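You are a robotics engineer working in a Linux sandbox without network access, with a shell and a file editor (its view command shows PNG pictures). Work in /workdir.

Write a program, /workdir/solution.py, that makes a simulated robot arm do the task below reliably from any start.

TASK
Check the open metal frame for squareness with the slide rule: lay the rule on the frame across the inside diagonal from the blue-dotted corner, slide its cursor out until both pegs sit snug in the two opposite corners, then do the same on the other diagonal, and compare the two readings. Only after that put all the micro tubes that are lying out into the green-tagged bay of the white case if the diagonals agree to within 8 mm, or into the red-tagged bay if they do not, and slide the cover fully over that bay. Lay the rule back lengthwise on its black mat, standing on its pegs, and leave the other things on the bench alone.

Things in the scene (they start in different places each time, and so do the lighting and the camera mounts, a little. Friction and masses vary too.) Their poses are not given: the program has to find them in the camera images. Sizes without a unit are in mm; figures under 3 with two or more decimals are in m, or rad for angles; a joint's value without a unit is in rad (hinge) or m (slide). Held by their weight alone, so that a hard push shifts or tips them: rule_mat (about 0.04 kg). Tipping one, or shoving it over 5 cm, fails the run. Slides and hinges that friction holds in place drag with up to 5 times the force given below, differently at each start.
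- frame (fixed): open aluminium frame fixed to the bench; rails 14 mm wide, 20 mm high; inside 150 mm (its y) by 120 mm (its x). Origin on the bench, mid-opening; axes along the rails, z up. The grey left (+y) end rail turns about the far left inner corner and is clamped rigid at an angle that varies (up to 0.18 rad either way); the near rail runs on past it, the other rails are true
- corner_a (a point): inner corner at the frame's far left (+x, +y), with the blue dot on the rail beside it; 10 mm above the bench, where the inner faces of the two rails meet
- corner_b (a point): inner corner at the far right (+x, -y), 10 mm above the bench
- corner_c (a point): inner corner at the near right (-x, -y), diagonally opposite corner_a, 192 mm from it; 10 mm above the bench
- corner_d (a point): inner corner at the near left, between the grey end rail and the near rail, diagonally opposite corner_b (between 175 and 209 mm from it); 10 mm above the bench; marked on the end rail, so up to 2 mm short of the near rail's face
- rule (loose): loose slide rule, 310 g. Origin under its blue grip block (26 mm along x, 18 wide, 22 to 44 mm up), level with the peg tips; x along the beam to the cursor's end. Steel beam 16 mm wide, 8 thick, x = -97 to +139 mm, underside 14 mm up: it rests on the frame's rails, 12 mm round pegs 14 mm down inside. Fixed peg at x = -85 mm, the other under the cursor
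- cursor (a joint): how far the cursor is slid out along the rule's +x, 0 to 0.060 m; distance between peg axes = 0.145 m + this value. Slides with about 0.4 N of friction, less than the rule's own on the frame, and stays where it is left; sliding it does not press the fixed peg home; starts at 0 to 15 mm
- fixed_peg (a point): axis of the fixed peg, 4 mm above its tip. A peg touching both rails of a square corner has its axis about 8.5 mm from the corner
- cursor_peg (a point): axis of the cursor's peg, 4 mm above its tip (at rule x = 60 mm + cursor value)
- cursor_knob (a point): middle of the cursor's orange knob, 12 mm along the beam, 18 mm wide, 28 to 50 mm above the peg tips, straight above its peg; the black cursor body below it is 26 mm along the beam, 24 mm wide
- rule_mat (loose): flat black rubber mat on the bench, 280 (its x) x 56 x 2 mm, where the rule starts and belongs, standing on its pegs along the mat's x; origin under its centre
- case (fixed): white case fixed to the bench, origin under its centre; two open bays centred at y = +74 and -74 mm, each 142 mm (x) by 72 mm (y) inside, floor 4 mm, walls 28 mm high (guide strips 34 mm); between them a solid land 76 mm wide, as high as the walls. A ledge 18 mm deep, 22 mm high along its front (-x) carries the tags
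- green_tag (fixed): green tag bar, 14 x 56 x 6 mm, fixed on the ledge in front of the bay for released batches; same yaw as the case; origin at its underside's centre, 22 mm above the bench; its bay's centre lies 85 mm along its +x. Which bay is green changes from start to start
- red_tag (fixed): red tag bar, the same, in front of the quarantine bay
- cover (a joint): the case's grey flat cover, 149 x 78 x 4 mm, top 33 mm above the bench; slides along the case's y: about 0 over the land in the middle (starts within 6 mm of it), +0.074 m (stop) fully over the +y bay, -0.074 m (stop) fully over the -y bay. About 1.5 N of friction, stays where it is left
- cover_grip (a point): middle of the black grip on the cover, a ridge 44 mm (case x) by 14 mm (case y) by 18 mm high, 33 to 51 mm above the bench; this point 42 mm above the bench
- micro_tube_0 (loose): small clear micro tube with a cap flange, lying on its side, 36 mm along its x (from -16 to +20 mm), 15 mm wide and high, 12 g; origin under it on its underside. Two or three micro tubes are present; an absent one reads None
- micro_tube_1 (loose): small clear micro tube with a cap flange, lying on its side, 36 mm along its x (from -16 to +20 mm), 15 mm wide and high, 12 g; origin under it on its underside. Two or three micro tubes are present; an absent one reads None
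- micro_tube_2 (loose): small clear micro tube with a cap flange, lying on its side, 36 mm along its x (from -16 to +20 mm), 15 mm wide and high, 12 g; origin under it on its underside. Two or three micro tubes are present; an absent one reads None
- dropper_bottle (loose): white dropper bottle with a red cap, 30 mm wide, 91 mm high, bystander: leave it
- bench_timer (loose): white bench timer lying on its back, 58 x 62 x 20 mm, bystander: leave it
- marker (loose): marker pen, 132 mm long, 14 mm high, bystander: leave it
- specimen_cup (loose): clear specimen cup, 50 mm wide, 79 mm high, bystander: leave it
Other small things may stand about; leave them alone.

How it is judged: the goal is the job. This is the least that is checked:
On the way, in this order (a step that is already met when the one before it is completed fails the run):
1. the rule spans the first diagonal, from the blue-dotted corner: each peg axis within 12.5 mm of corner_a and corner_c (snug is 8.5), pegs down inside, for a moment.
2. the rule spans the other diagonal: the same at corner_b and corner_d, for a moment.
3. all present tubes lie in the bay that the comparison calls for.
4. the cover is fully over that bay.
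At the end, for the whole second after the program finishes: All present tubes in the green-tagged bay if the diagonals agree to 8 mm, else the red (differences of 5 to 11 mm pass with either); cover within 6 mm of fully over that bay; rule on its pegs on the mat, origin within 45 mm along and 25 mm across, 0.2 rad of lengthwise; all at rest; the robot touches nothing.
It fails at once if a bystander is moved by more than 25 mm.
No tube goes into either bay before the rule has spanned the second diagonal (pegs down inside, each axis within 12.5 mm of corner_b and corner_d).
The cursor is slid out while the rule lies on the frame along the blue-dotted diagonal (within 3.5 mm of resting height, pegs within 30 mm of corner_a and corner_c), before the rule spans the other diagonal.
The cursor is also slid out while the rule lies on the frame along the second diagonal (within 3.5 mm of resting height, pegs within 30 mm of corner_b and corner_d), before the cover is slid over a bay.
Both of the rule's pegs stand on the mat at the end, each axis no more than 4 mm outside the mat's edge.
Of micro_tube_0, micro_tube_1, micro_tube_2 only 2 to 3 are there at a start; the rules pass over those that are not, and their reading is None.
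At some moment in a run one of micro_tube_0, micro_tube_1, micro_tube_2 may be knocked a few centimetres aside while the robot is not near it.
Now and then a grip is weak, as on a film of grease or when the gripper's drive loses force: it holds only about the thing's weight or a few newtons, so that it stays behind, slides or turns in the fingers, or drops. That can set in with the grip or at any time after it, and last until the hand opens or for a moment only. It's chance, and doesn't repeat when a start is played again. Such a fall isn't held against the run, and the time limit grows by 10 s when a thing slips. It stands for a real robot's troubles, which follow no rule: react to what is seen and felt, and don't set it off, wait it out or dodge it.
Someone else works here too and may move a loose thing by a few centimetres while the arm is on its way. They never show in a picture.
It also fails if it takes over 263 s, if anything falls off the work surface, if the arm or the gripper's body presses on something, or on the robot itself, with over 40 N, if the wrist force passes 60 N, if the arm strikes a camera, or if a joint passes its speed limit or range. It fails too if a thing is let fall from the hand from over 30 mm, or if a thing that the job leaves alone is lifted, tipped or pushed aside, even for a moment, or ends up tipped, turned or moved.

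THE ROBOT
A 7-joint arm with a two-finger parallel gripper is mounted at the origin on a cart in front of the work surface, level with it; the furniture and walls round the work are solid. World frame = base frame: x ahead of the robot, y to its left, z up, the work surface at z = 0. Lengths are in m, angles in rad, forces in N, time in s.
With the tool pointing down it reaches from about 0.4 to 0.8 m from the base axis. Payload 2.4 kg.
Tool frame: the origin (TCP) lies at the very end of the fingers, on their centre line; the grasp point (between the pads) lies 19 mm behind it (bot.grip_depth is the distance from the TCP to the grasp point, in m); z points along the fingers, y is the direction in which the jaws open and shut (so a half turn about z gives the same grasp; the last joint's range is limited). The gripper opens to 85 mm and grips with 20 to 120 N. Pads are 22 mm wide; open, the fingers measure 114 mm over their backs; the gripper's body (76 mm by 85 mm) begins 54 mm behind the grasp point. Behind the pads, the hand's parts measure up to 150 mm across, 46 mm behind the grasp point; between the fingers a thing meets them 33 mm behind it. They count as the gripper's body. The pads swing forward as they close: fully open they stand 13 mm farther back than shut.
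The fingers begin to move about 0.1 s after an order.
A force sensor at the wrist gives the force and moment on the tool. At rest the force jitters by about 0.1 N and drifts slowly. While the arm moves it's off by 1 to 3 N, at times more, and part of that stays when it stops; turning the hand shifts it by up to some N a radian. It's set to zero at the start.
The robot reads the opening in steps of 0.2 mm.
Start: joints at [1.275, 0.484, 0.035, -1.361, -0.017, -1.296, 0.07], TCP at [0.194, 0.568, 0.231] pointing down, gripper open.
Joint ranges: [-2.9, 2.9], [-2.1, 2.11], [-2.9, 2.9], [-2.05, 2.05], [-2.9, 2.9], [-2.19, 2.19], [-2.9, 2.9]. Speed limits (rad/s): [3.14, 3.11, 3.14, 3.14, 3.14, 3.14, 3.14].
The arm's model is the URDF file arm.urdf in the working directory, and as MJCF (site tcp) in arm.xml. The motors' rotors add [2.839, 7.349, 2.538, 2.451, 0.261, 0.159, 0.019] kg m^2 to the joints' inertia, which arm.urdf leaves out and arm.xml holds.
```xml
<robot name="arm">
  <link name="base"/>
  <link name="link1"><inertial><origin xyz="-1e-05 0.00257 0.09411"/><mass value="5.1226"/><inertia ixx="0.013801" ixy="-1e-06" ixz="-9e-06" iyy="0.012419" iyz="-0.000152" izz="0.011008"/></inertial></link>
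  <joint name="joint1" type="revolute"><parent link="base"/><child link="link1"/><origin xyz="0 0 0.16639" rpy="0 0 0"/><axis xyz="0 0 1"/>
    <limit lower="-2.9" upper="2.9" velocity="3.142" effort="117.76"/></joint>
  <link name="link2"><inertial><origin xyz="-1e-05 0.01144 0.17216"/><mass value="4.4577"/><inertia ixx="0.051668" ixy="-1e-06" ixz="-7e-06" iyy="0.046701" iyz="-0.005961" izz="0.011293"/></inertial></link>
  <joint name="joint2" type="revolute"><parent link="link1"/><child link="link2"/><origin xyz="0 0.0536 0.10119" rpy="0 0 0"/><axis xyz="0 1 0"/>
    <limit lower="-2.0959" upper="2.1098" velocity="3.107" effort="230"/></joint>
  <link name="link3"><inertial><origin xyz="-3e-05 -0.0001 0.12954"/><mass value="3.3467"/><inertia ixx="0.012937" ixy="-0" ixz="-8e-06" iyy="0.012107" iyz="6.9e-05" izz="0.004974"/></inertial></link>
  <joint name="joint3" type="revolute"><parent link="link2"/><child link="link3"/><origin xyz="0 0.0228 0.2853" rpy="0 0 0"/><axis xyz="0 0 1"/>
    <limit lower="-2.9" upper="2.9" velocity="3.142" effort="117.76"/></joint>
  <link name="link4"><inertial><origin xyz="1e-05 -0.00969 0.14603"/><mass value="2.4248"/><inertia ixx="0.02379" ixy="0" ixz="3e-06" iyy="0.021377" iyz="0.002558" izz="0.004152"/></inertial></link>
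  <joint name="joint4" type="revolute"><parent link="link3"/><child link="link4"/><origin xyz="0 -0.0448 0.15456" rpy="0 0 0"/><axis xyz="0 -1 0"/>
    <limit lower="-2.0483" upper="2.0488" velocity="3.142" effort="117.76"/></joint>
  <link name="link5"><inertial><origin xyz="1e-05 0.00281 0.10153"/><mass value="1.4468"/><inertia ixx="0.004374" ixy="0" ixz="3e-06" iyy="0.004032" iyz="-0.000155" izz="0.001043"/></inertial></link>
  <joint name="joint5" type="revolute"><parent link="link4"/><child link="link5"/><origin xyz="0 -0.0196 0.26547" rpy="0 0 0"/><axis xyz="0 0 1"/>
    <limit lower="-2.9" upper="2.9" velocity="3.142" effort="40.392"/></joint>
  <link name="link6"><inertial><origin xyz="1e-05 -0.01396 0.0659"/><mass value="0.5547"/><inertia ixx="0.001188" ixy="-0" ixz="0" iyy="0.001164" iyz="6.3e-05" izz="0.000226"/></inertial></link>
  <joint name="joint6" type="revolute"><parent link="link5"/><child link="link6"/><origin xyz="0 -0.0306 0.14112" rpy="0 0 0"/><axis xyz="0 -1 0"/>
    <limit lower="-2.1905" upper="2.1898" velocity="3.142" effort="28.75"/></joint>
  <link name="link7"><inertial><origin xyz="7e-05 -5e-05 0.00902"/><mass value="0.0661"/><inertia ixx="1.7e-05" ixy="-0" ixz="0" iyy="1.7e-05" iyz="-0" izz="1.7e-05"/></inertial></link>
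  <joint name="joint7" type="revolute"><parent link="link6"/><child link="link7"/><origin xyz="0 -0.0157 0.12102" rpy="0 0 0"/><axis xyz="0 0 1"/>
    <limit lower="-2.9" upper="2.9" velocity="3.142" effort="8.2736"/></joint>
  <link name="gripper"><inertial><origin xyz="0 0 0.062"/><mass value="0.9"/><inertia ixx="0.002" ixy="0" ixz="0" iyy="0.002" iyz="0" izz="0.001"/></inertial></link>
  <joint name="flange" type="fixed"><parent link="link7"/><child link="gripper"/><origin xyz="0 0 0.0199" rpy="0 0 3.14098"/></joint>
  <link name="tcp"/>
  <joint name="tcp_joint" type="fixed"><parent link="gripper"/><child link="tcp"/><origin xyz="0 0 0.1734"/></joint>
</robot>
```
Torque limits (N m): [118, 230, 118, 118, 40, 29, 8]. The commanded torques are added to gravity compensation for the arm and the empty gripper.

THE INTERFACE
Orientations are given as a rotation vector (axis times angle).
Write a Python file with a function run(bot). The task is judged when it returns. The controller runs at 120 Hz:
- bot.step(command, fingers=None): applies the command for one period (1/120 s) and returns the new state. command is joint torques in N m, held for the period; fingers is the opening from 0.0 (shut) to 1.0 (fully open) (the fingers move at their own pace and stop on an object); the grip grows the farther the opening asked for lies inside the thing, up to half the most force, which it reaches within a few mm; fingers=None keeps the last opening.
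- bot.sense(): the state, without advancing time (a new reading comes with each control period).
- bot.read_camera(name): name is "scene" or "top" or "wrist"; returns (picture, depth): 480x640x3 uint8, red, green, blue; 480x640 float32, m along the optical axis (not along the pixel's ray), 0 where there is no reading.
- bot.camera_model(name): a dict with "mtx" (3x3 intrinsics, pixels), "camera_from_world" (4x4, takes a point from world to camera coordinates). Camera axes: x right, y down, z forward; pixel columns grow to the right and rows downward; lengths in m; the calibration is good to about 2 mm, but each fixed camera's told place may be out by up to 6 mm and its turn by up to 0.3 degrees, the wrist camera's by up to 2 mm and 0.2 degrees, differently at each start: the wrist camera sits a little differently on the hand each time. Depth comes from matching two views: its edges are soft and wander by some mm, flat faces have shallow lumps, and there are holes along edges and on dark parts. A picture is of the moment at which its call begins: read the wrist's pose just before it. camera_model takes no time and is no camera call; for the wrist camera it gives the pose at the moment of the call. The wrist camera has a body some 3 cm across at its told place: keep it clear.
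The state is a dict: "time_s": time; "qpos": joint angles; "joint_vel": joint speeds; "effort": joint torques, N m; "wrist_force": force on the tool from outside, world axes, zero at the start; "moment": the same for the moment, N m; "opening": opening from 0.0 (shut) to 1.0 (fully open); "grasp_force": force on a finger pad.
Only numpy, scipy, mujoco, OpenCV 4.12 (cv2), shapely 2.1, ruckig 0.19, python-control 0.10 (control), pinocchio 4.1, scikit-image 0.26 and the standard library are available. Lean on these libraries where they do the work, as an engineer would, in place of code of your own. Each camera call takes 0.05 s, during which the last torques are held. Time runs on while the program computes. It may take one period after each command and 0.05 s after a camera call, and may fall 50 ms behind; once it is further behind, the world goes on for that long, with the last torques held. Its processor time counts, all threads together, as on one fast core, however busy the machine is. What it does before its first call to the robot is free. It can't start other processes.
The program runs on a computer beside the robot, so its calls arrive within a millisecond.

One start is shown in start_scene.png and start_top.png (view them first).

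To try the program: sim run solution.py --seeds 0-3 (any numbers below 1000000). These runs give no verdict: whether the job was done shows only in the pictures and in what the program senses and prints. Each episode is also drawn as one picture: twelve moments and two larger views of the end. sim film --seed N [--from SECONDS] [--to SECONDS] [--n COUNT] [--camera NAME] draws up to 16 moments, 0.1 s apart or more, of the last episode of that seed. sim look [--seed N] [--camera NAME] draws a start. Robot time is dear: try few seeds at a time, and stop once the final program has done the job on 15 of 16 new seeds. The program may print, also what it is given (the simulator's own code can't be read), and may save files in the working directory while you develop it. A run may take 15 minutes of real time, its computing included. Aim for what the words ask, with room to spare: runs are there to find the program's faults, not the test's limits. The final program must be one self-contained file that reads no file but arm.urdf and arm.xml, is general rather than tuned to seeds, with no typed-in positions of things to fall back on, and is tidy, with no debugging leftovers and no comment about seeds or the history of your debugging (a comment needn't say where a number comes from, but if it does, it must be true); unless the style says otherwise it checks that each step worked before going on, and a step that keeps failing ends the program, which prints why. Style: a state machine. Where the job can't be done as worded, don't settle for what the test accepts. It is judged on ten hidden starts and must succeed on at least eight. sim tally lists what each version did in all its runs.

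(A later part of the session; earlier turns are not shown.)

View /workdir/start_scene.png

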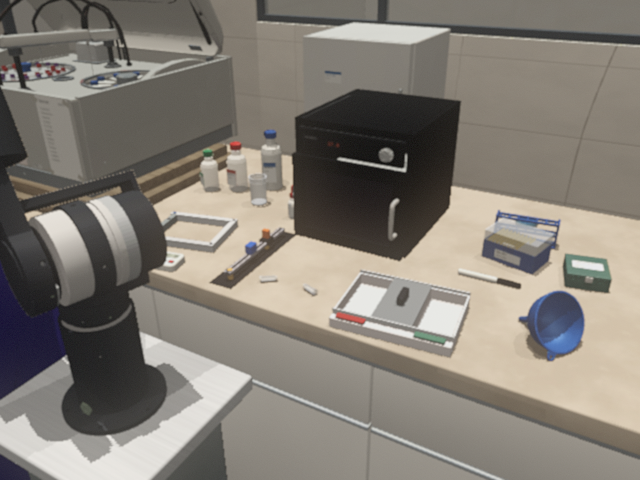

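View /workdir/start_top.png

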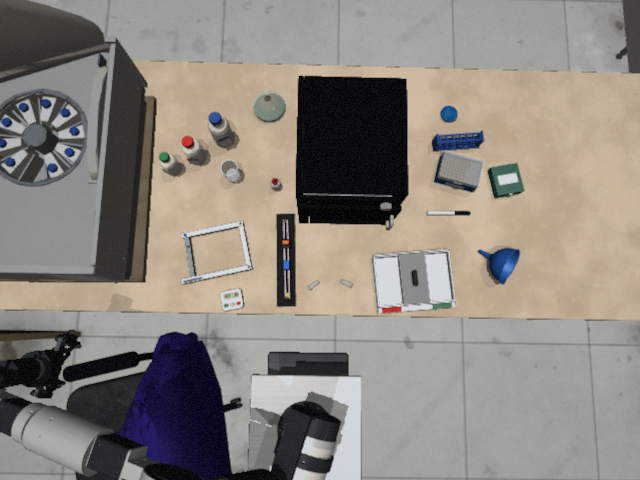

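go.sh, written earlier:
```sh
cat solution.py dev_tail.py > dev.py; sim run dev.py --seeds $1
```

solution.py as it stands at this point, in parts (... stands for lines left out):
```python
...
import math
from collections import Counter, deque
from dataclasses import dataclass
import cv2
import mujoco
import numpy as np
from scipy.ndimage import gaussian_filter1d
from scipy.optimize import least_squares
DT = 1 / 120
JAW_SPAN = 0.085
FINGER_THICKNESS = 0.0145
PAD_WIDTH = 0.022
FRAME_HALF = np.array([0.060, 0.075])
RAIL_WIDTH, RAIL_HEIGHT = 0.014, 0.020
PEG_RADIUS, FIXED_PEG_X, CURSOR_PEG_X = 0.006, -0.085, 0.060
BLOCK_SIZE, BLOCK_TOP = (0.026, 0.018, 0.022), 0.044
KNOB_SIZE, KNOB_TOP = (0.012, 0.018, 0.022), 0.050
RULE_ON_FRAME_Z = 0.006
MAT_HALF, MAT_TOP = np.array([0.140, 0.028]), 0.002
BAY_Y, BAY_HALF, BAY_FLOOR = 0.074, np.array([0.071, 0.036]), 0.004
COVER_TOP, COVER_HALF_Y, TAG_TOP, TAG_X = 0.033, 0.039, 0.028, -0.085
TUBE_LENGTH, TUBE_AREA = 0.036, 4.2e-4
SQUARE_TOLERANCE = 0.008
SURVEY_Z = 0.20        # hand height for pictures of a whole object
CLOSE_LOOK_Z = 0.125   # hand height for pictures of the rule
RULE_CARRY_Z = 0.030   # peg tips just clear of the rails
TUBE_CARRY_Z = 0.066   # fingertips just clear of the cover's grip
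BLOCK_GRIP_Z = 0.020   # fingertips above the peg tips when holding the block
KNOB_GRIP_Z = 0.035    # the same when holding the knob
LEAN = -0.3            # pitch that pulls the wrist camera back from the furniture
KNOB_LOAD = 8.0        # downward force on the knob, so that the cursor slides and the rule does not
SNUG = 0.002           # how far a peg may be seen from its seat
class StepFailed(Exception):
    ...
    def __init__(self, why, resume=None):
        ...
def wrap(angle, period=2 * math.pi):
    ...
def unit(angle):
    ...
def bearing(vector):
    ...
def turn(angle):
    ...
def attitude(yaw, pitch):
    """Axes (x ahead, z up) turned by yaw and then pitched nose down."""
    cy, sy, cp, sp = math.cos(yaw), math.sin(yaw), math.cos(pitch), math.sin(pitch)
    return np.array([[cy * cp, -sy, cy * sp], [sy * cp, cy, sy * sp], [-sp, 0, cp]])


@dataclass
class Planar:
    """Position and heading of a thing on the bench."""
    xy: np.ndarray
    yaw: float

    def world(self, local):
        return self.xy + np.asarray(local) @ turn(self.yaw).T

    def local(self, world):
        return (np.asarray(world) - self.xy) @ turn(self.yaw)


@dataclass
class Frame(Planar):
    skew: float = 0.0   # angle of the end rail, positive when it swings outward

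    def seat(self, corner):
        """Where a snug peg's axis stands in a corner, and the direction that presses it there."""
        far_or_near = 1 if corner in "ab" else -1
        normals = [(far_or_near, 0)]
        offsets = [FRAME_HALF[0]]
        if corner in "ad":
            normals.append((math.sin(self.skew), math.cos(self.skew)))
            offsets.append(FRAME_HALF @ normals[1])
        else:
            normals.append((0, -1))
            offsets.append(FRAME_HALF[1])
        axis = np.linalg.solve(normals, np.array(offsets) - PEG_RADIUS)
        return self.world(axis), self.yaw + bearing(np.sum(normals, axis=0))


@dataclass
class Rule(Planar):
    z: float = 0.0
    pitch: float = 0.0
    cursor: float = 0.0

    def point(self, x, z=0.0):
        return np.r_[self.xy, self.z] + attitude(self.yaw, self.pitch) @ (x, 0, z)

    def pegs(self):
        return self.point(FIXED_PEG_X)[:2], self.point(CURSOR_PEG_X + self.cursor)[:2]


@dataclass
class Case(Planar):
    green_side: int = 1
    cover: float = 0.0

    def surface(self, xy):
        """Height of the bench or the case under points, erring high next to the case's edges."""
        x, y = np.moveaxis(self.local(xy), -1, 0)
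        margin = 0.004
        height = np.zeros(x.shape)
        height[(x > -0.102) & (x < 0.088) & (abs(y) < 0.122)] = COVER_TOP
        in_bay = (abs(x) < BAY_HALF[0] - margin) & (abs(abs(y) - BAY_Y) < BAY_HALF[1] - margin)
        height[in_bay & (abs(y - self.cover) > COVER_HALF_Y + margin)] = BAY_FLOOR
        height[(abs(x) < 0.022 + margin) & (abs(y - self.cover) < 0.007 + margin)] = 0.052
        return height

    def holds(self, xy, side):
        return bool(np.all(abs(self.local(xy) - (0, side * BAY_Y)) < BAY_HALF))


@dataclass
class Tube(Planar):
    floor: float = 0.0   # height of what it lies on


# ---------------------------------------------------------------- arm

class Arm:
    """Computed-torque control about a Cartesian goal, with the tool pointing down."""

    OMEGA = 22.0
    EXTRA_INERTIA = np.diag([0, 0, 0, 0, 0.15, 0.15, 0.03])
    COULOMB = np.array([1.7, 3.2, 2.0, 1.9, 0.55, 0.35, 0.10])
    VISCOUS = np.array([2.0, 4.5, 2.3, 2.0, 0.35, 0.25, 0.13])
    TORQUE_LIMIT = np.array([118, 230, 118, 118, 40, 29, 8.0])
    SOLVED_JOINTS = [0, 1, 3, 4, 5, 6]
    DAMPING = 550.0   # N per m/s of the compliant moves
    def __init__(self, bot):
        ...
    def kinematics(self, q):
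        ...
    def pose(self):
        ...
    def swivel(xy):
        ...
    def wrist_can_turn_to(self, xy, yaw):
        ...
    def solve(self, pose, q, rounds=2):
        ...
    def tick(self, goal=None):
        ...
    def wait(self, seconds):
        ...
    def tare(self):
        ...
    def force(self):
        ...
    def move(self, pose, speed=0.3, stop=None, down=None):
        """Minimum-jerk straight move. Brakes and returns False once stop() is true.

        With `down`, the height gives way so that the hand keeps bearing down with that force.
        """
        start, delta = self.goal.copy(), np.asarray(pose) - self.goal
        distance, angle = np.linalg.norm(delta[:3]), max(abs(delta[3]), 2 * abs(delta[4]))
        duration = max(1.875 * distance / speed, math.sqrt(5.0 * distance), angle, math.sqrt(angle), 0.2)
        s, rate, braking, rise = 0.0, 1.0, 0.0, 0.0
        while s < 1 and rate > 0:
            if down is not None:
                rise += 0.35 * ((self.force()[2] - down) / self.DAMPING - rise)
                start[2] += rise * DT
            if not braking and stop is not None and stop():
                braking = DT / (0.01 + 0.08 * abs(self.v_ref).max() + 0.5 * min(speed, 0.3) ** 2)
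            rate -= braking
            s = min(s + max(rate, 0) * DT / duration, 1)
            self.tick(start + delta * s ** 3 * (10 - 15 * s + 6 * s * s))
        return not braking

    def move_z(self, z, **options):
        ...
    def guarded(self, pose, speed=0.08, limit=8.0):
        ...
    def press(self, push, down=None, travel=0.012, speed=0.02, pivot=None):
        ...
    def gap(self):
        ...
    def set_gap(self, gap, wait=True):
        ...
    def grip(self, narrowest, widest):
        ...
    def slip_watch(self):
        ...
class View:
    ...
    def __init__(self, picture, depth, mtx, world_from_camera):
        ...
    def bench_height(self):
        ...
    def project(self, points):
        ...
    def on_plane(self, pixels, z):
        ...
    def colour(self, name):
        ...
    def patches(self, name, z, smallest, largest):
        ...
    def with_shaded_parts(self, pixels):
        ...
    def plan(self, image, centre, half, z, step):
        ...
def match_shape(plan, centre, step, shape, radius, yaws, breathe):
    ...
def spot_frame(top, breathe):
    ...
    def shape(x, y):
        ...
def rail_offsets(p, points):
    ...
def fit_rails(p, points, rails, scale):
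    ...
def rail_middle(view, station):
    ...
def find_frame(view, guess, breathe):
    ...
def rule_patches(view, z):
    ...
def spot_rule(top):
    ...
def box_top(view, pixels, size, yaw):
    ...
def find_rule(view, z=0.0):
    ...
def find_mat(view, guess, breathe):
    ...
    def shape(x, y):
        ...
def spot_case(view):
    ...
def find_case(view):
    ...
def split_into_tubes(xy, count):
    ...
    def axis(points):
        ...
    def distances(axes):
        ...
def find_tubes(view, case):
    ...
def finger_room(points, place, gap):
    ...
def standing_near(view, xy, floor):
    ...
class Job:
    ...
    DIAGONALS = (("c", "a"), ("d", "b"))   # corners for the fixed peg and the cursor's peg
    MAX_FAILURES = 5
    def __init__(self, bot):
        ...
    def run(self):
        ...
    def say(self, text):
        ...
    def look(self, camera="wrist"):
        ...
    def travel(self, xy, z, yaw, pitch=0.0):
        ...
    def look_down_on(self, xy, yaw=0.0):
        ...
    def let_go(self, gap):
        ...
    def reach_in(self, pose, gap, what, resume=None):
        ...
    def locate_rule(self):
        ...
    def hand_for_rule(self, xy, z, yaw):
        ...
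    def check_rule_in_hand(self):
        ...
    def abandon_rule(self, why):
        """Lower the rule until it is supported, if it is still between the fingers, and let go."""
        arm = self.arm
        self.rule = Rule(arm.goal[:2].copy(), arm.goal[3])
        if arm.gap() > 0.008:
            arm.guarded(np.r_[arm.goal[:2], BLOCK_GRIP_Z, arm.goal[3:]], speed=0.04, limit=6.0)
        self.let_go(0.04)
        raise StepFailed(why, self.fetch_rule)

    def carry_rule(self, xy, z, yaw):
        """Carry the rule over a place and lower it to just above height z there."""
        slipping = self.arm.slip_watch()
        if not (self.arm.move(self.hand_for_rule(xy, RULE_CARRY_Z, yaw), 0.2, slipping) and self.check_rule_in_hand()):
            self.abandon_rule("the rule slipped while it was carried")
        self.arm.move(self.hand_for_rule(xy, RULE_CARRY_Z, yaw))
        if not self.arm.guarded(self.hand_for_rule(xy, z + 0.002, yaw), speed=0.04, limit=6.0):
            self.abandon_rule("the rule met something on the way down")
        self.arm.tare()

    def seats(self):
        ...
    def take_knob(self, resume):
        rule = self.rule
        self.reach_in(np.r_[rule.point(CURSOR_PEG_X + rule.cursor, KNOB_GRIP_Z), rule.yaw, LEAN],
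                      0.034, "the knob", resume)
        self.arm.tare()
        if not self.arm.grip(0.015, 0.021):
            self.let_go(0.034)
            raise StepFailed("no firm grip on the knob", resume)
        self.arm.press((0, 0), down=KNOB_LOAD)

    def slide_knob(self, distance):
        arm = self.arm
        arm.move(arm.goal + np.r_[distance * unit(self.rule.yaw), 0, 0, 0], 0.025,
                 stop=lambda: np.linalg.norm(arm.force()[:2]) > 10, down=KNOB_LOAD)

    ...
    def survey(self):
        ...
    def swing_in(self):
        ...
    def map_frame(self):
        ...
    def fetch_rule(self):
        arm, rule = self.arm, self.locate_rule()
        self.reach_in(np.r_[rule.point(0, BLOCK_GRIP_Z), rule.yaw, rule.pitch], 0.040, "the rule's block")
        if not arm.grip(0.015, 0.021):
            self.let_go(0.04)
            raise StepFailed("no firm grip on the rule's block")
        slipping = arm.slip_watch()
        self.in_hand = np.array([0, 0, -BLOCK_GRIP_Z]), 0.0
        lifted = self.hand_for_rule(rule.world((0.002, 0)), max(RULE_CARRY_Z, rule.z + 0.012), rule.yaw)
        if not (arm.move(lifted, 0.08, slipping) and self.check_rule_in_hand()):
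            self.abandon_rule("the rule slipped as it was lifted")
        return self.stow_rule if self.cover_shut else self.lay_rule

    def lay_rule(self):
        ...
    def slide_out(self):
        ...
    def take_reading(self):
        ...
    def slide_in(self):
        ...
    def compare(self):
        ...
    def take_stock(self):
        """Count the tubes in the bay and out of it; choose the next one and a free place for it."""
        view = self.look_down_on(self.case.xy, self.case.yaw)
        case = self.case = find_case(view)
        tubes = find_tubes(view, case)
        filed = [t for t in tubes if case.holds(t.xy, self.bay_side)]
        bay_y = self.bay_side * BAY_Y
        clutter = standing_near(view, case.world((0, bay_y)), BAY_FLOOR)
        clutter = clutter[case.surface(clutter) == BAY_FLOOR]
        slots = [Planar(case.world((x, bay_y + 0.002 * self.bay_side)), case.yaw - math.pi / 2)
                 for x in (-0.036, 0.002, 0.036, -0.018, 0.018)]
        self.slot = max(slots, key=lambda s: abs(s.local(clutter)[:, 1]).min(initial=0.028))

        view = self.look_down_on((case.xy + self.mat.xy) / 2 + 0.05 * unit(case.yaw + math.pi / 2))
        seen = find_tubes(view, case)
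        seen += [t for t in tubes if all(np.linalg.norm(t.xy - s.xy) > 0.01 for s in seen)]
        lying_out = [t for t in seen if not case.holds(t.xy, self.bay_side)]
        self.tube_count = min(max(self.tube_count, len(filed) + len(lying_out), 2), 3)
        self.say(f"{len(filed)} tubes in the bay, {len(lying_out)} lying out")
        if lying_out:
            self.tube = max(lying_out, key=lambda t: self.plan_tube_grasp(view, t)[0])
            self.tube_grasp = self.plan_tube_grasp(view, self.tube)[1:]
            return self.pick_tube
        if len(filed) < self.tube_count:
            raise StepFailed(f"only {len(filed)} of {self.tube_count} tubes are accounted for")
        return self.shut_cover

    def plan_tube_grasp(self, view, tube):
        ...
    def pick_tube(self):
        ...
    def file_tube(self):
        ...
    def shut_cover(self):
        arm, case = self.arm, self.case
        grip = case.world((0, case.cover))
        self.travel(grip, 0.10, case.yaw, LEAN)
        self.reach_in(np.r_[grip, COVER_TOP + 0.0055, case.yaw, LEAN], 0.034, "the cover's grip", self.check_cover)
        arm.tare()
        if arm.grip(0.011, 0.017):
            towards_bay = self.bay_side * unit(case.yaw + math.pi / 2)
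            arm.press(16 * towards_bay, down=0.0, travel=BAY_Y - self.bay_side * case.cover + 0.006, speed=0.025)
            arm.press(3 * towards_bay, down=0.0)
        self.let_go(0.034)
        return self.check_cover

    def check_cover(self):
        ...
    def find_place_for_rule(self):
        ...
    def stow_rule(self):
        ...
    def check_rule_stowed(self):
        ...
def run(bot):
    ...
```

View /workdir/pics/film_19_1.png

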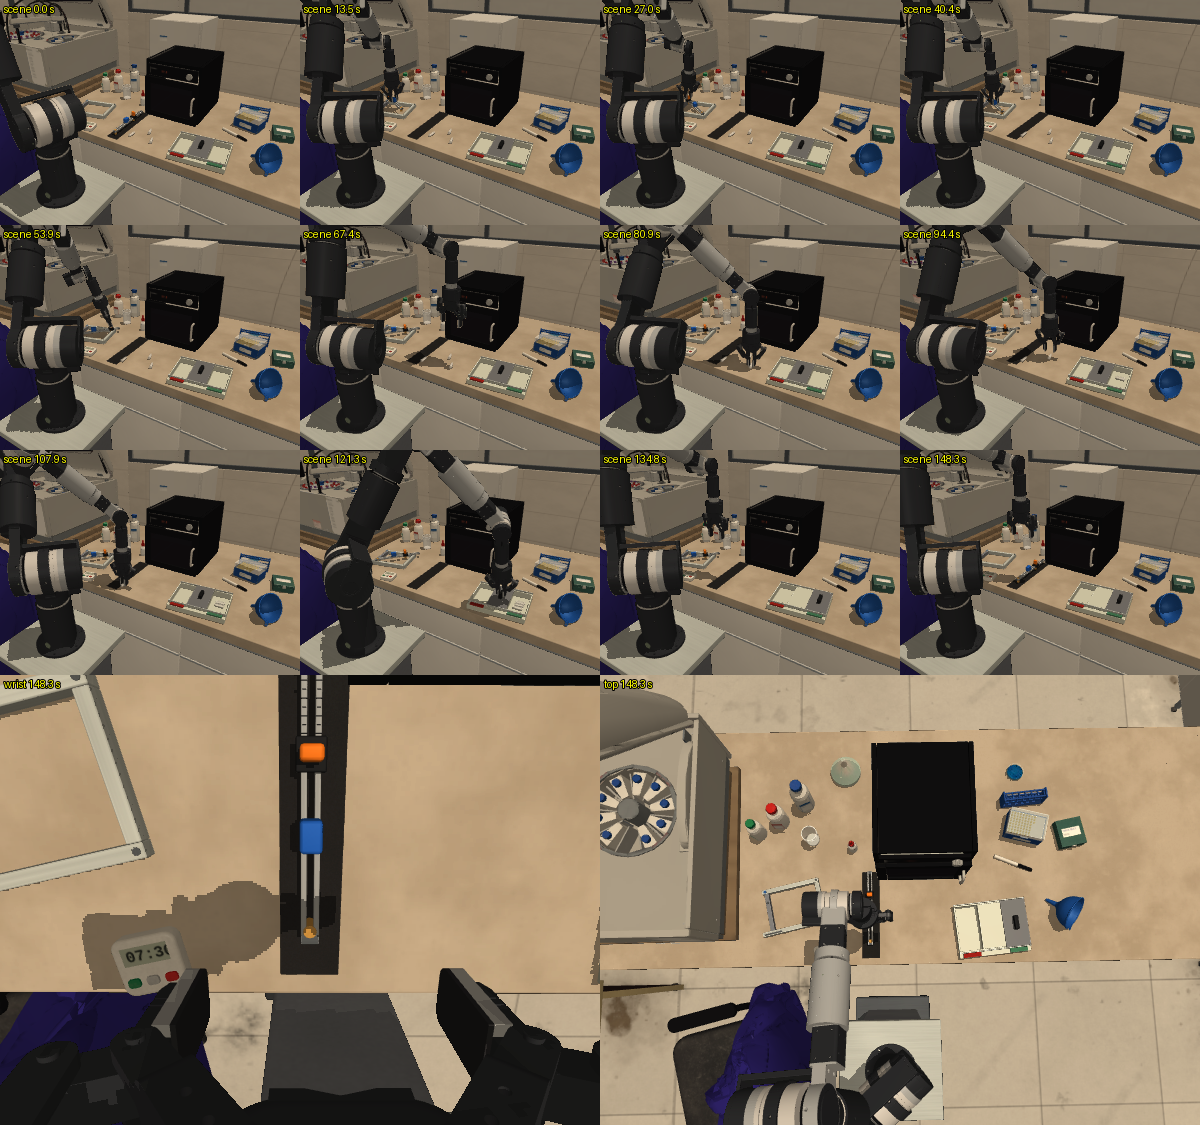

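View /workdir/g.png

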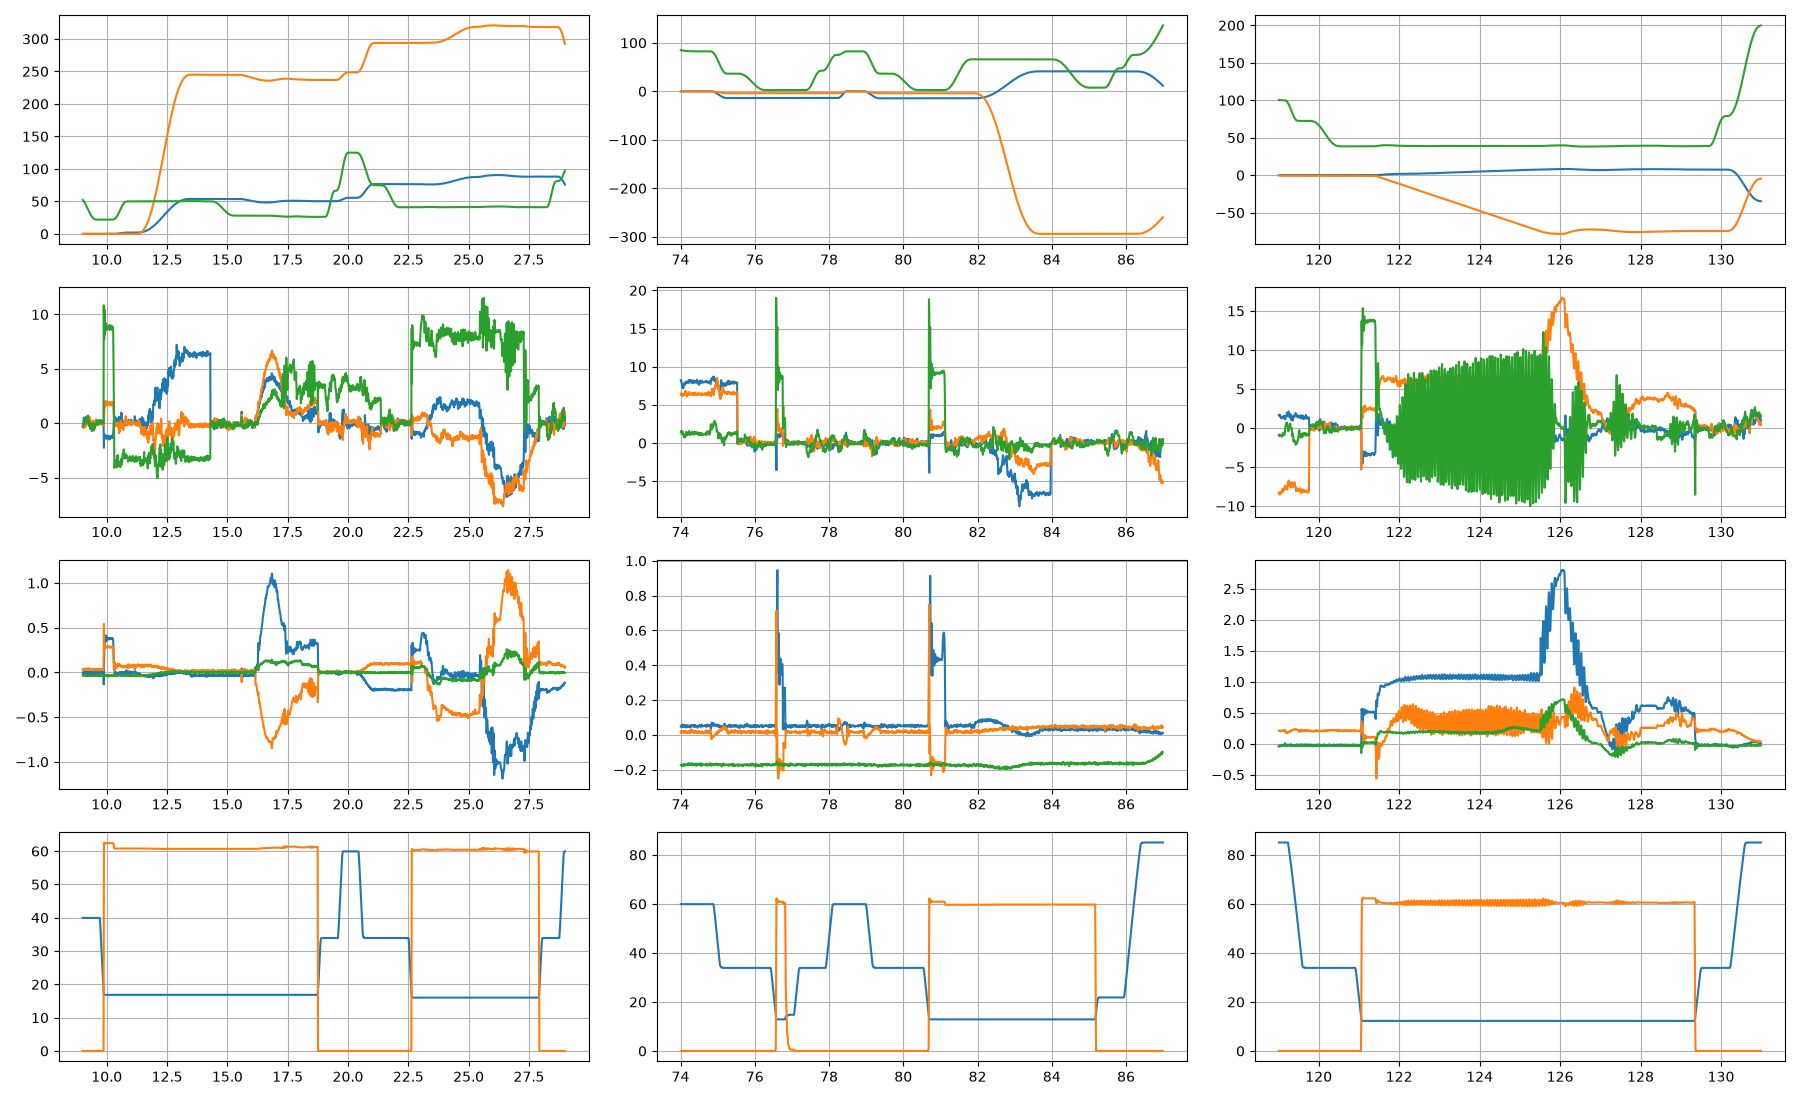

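```bash
cd /workdir; cat > edlib.py <<'E'
s=open('solution.py').read()
def rep(a,b,n=1):
    global s
    assert s.count(a)==n,(s.count(a),a); s=s.replace(a,b)
def between(a,b,new):
    global s
    i=s.index(a);j=s.index(b,i);s=s[:i]+new+s[j:]
def save(): open('solution.py','w').write(s)
E
cat > ed.py <<'E'
from edlib import *
rep("DAMPING = 550.0   # N per m/s of the compliant moves","DAMPING = np.array([600, 600, 1500.0])   # N per m/s of the compliant moves")
rep("/ self.DAMPING - rise","/ self.DAMPING[2] - rise")
rep("arm.grip(0.015, 0.021)","arm.grip(0.013, 0.021)",2)
rep("arm.grip(0.011, 0.017)","arm.grip(0.009, 0.017)")
rep("arm.press(16 * towards_bay","arm.press(18 * towards_bay")
rep("arm.press(3 * towards_bay","arm.press(6 * towards_bay")
between("        bay_y = self.bay_side * BAY_Y\n","        view = self.look_down_on((case.xy",'''        taken = np.array([t.world((x, 0)) for t in filed for x in (-0.012, 0, 0.012)]).reshape(-1, 2)
        slots = [Planar(case.world((x, self.bay_side * (BAY_Y + 0.002))), case.yaw - math.pi / 2)
                 for x in (-0.038, -0.002, 0.034, -0.020, 0.016)]
        self.slot = max(slots, key=lambda s: abs(s.local(taken)[:, 1]).min(initial=0.031))

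''')
rep('''        arm = self.arm
        arm.move(arm.goal + np.r_[distance''','''        arm, slipping = self.arm, self.arm.slip_watch()
        arm.move(arm.goal + np.r_[distance''')
rep("stop=lambda: np.linalg.norm(arm.force()[:2]) > 10,","stop=lambda: slipping() or np.linalg.norm(arm.force()[:2]) > 10,")
rep("yaw), 0.2, slipping)","yaw), 0.13, slipping)")
save()
E
python ed.py; rm d/r_*; bash go.sh 10-15
```

```text
seed 10: ran (134.5 s, 0.06 s of it while the program computed)
  peaks (forces smoothed over 0.04 s; joint_speed as a share of its limit): {'wrist_N': 22.12, 'joint_speed': 0.76}; upsets: ['micro_tube_0 knocked at 15.7 s']
  printed:
    [ 31.3 s] diagonal 1: 174.6 mm between the pegs, which are 0.7 and 0.2 mm from their seats
    [ 42.5 s] fetch_rule: no firm grip on the rule's block
    [ 62.5 s] diagonal 2: 164.3 mm between the pegs, which are 1.2 and 0.0 mm from their seats
    [ 69.3 s] the readings differ by 10.2 mm: red bay
    [ 75.1 s] 0 tubes in the bay, 2 lying out
    [ 79.7 s] pick_tube: no firm grip on the tube
    [ 91.5 s] 1 tubes in the bay, 1 lying out
    [103.2 s] 2 tubes in the bay, 0 lying out
    [133.1 s] done: the rule stands 1 mm along and 0 mm across the mat's middle
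    tag 581717 expected 174.6 163.3 shift [ 0.6 -2.2  0.8] minq4 -1.94 maxq7 1.84
seed 11: ran (156.75 s, 0.06 s of it while the program computed)
  peaks (forces smoothed over 0.04 s; joint_speed as a share of its limit): {'wrist_N': 21.08, 'joint_speed': 0.7}; upsets: ['micro_tube_2 knocked at 22.5 s']
  printed:
    [ 32.2 s] diagonal 1: 176.0 mm between the pegs, which are 0.6 and 0.5 mm from their seats
    [ 60.6 s] diagonal 2: 187.4 mm between the pegs, which are 0.6 and 0.4 mm from their seats
    [ 69.1 s] the readings differ by 11.4 mm: red bay
    [ 75.1 s] 0 tubes in the bay, 3 lying out
    [ 89.0 s] 1 tubes in the bay, 2 lying out
    [ 94.1 s] file_tube: the tube slipped
    [ 98.2 s] 1 tubes in the bay, 2 lying out
    [102.6 s] pick_tube: no firm grip on the tube
    [114.7 s] 2 tubes in the bay, 1 lying out
    [127.5 s] 3 tubes in the bay, 0 lying out
    [155.4 s] done: the rule stands 0 mm along and 0 mm across the mat's middle
    tag 974423 expected 175.8 186.9 shift [1.2 0.6 0.5] minq4 -1.92 maxq7 2.04
seed 12: ran (152.89 s, 0.1 s of it while the program computed)
  peaks (forces smoothed over 0.04 s; joint_speed as a share of its limit): {'wrist_N': 19.99, 'joint_speed': 0.66}; upsets: ['micro_tube_0 knocked at 14.6 s']
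  printed:
    [ 32.5 s] diagonal 1: 175.6 mm between the pegs, which are 0.5 and 0.3 mm from their seats
    [ 64.1 s] diagonal 2: 187.6 mm between the pegs, which are 0.4 and 0.4 mm from their seats
    [ 72.7 s] the readings differ by 12.0 mm: red bay
    [ 78.8 s] 0 tubes in the bay, 3 lying out
    [ 92.4 s] 1 tubes in the bay, 2 lying out
    [ 97.2 s] pick_tube: no firm grip on the tube
    [109.4 s] 2 tubes in the bay, 1 lying out
    [122.3 s] 3 tubes in the bay, 0 lying out
    [151.5 s] done: the rule stands 1 mm along and 0 mm across the mat's middle
    tag 136849 expected 175.8 187.6 shift [-0.6 -1.1 -2.8] minq4 -1.87 maxq7 2.02
seed 13: ran (148.62 s, 0.08 s of it while the program computed)
  peaks (forces smoothed over 0.04 s; joint_speed as a share of its limit): {'wrist_N': 21.56, 'joint_speed': 0.64}; upsets: ['micro_tube_0 was moved 32 mm at 7.0 s', 'micro_tube_0 knocked at 46.8 s']
  printed:
    [ 31.3 s] diagonal 1: 176.0 mm between the pegs, which are 0.3 and 0.4 mm from their seats
    [ 60.0 s] diagonal 2: 191.8 mm between the pegs, which are 0.1 and 0.3 mm from their seats
    [ 68.9 s] the readings differ by 15.8 mm: red bay
    [ 74.9 s] 0 tubes in the bay, 3 lying out
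    [ 88.2 s] 1 tubes in the bay, 2 lying out
    [102.2 s] 2 tubes in the bay, 1 lying out
    [117.5 s] 3 tubes in the bay, 0 lying out
    [147.2 s] done: the rule stands 0 mm along and 0 mm across the mat's middle
    tag 069221 expected 176.0 192.0 shift [-0.6  0.8 -0.7] minq4 -1.91 maxq7 2.72
seed 14: ran (145.2 s)
  peaks (forces smoothed over 0.04 s; joint_speed as a share of its limit): {'wrist_N': 20.18, 'joint_speed': 0.65}; upsets: ['micro_tube_2 knocked at 46.0 s']
  printed:
    [ 30.3 s] diagonal 1: 174.8 mm between the pegs, which are 0.2 and 0.2 mm from their seats
    [ 58.6 s] diagonal 2: 168.7 mm between the pegs, which are 0.5 and 0.1 mm from their seats
    [ 65.8 s] the readings differ by 6.1 mm: green bay
    [ 71.4 s] 0 tubes in the bay, 3 lying out
    [ 83.9 s] 1 tubes in the bay, 2 lying out
    [ 95.9 s] 2 tubes in the bay, 1 lying out
    [102.1 s] pick_tube: no firm grip on the tube
    [113.8 s] 3 tubes in the bay, 0 lying out
    [143.9 s] done: the rule stands 1 mm along and 0 mm across the mat's middle
    tag 417151 expected 174.8 168.0 shift [ 0.4 -0.4 -1. ] minq4 -1.96 maxq7 2.31
seed 15: ran (159.65 s)
  peaks (forces smoothed over 0.04 s; joint_speed as a share of its limit): {'wrist_N': 20.24, 'joint_speed': 0.7}; upsets: ['micro_tube_2 knocked at 32.9 s']
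  printed:
    [ 13.3 s] fetch_rule: the rule slipped as it was lifted
    [ 39.9 s] diagonal 1: 175.6 mm between the pegs, which are 0.5 and 0.6 mm from their seats
    [ 73.0 s] diagonal 2: 180.2 mm between the pegs, which are 0.4 and 0.8 mm from their seats
    [ 81.1 s] the readings differ by 4.6 mm: green bay
    [ 87.1 s] 0 tubes in the bay, 3 lying out
    [100.5 s] 1 tubes in the bay, 2 lying out
    [115.3 s] 2 tubes in the bay, 1 lying out
    [127.5 s] 3 tubes in the bay, 0 lying out
    [158.3 s] done: the rule stands 1 mm along and 0 mm across the mat's middle
    tag 840708 expected 175.5 179.9 shift [ 0.4 -2.8 -3.2] minq4 -1.89 maxq7 2.45
seed 10 drawn, picture: /workdir/pics/film_25_10.png
seed 11 drawn, picture: /workdir/pics/film_25_11.png
seed 12 drawn, picture: /workdir/pics/film_25_12.png
seed 13 drawn, picture: /workdir/pics/film_25_13.png
seed 14 drawn, picture: /workdir/pics/film_25_14.png
seed 15 drawn, picture: /workdir/pics/film_25_15.png
6 run
```

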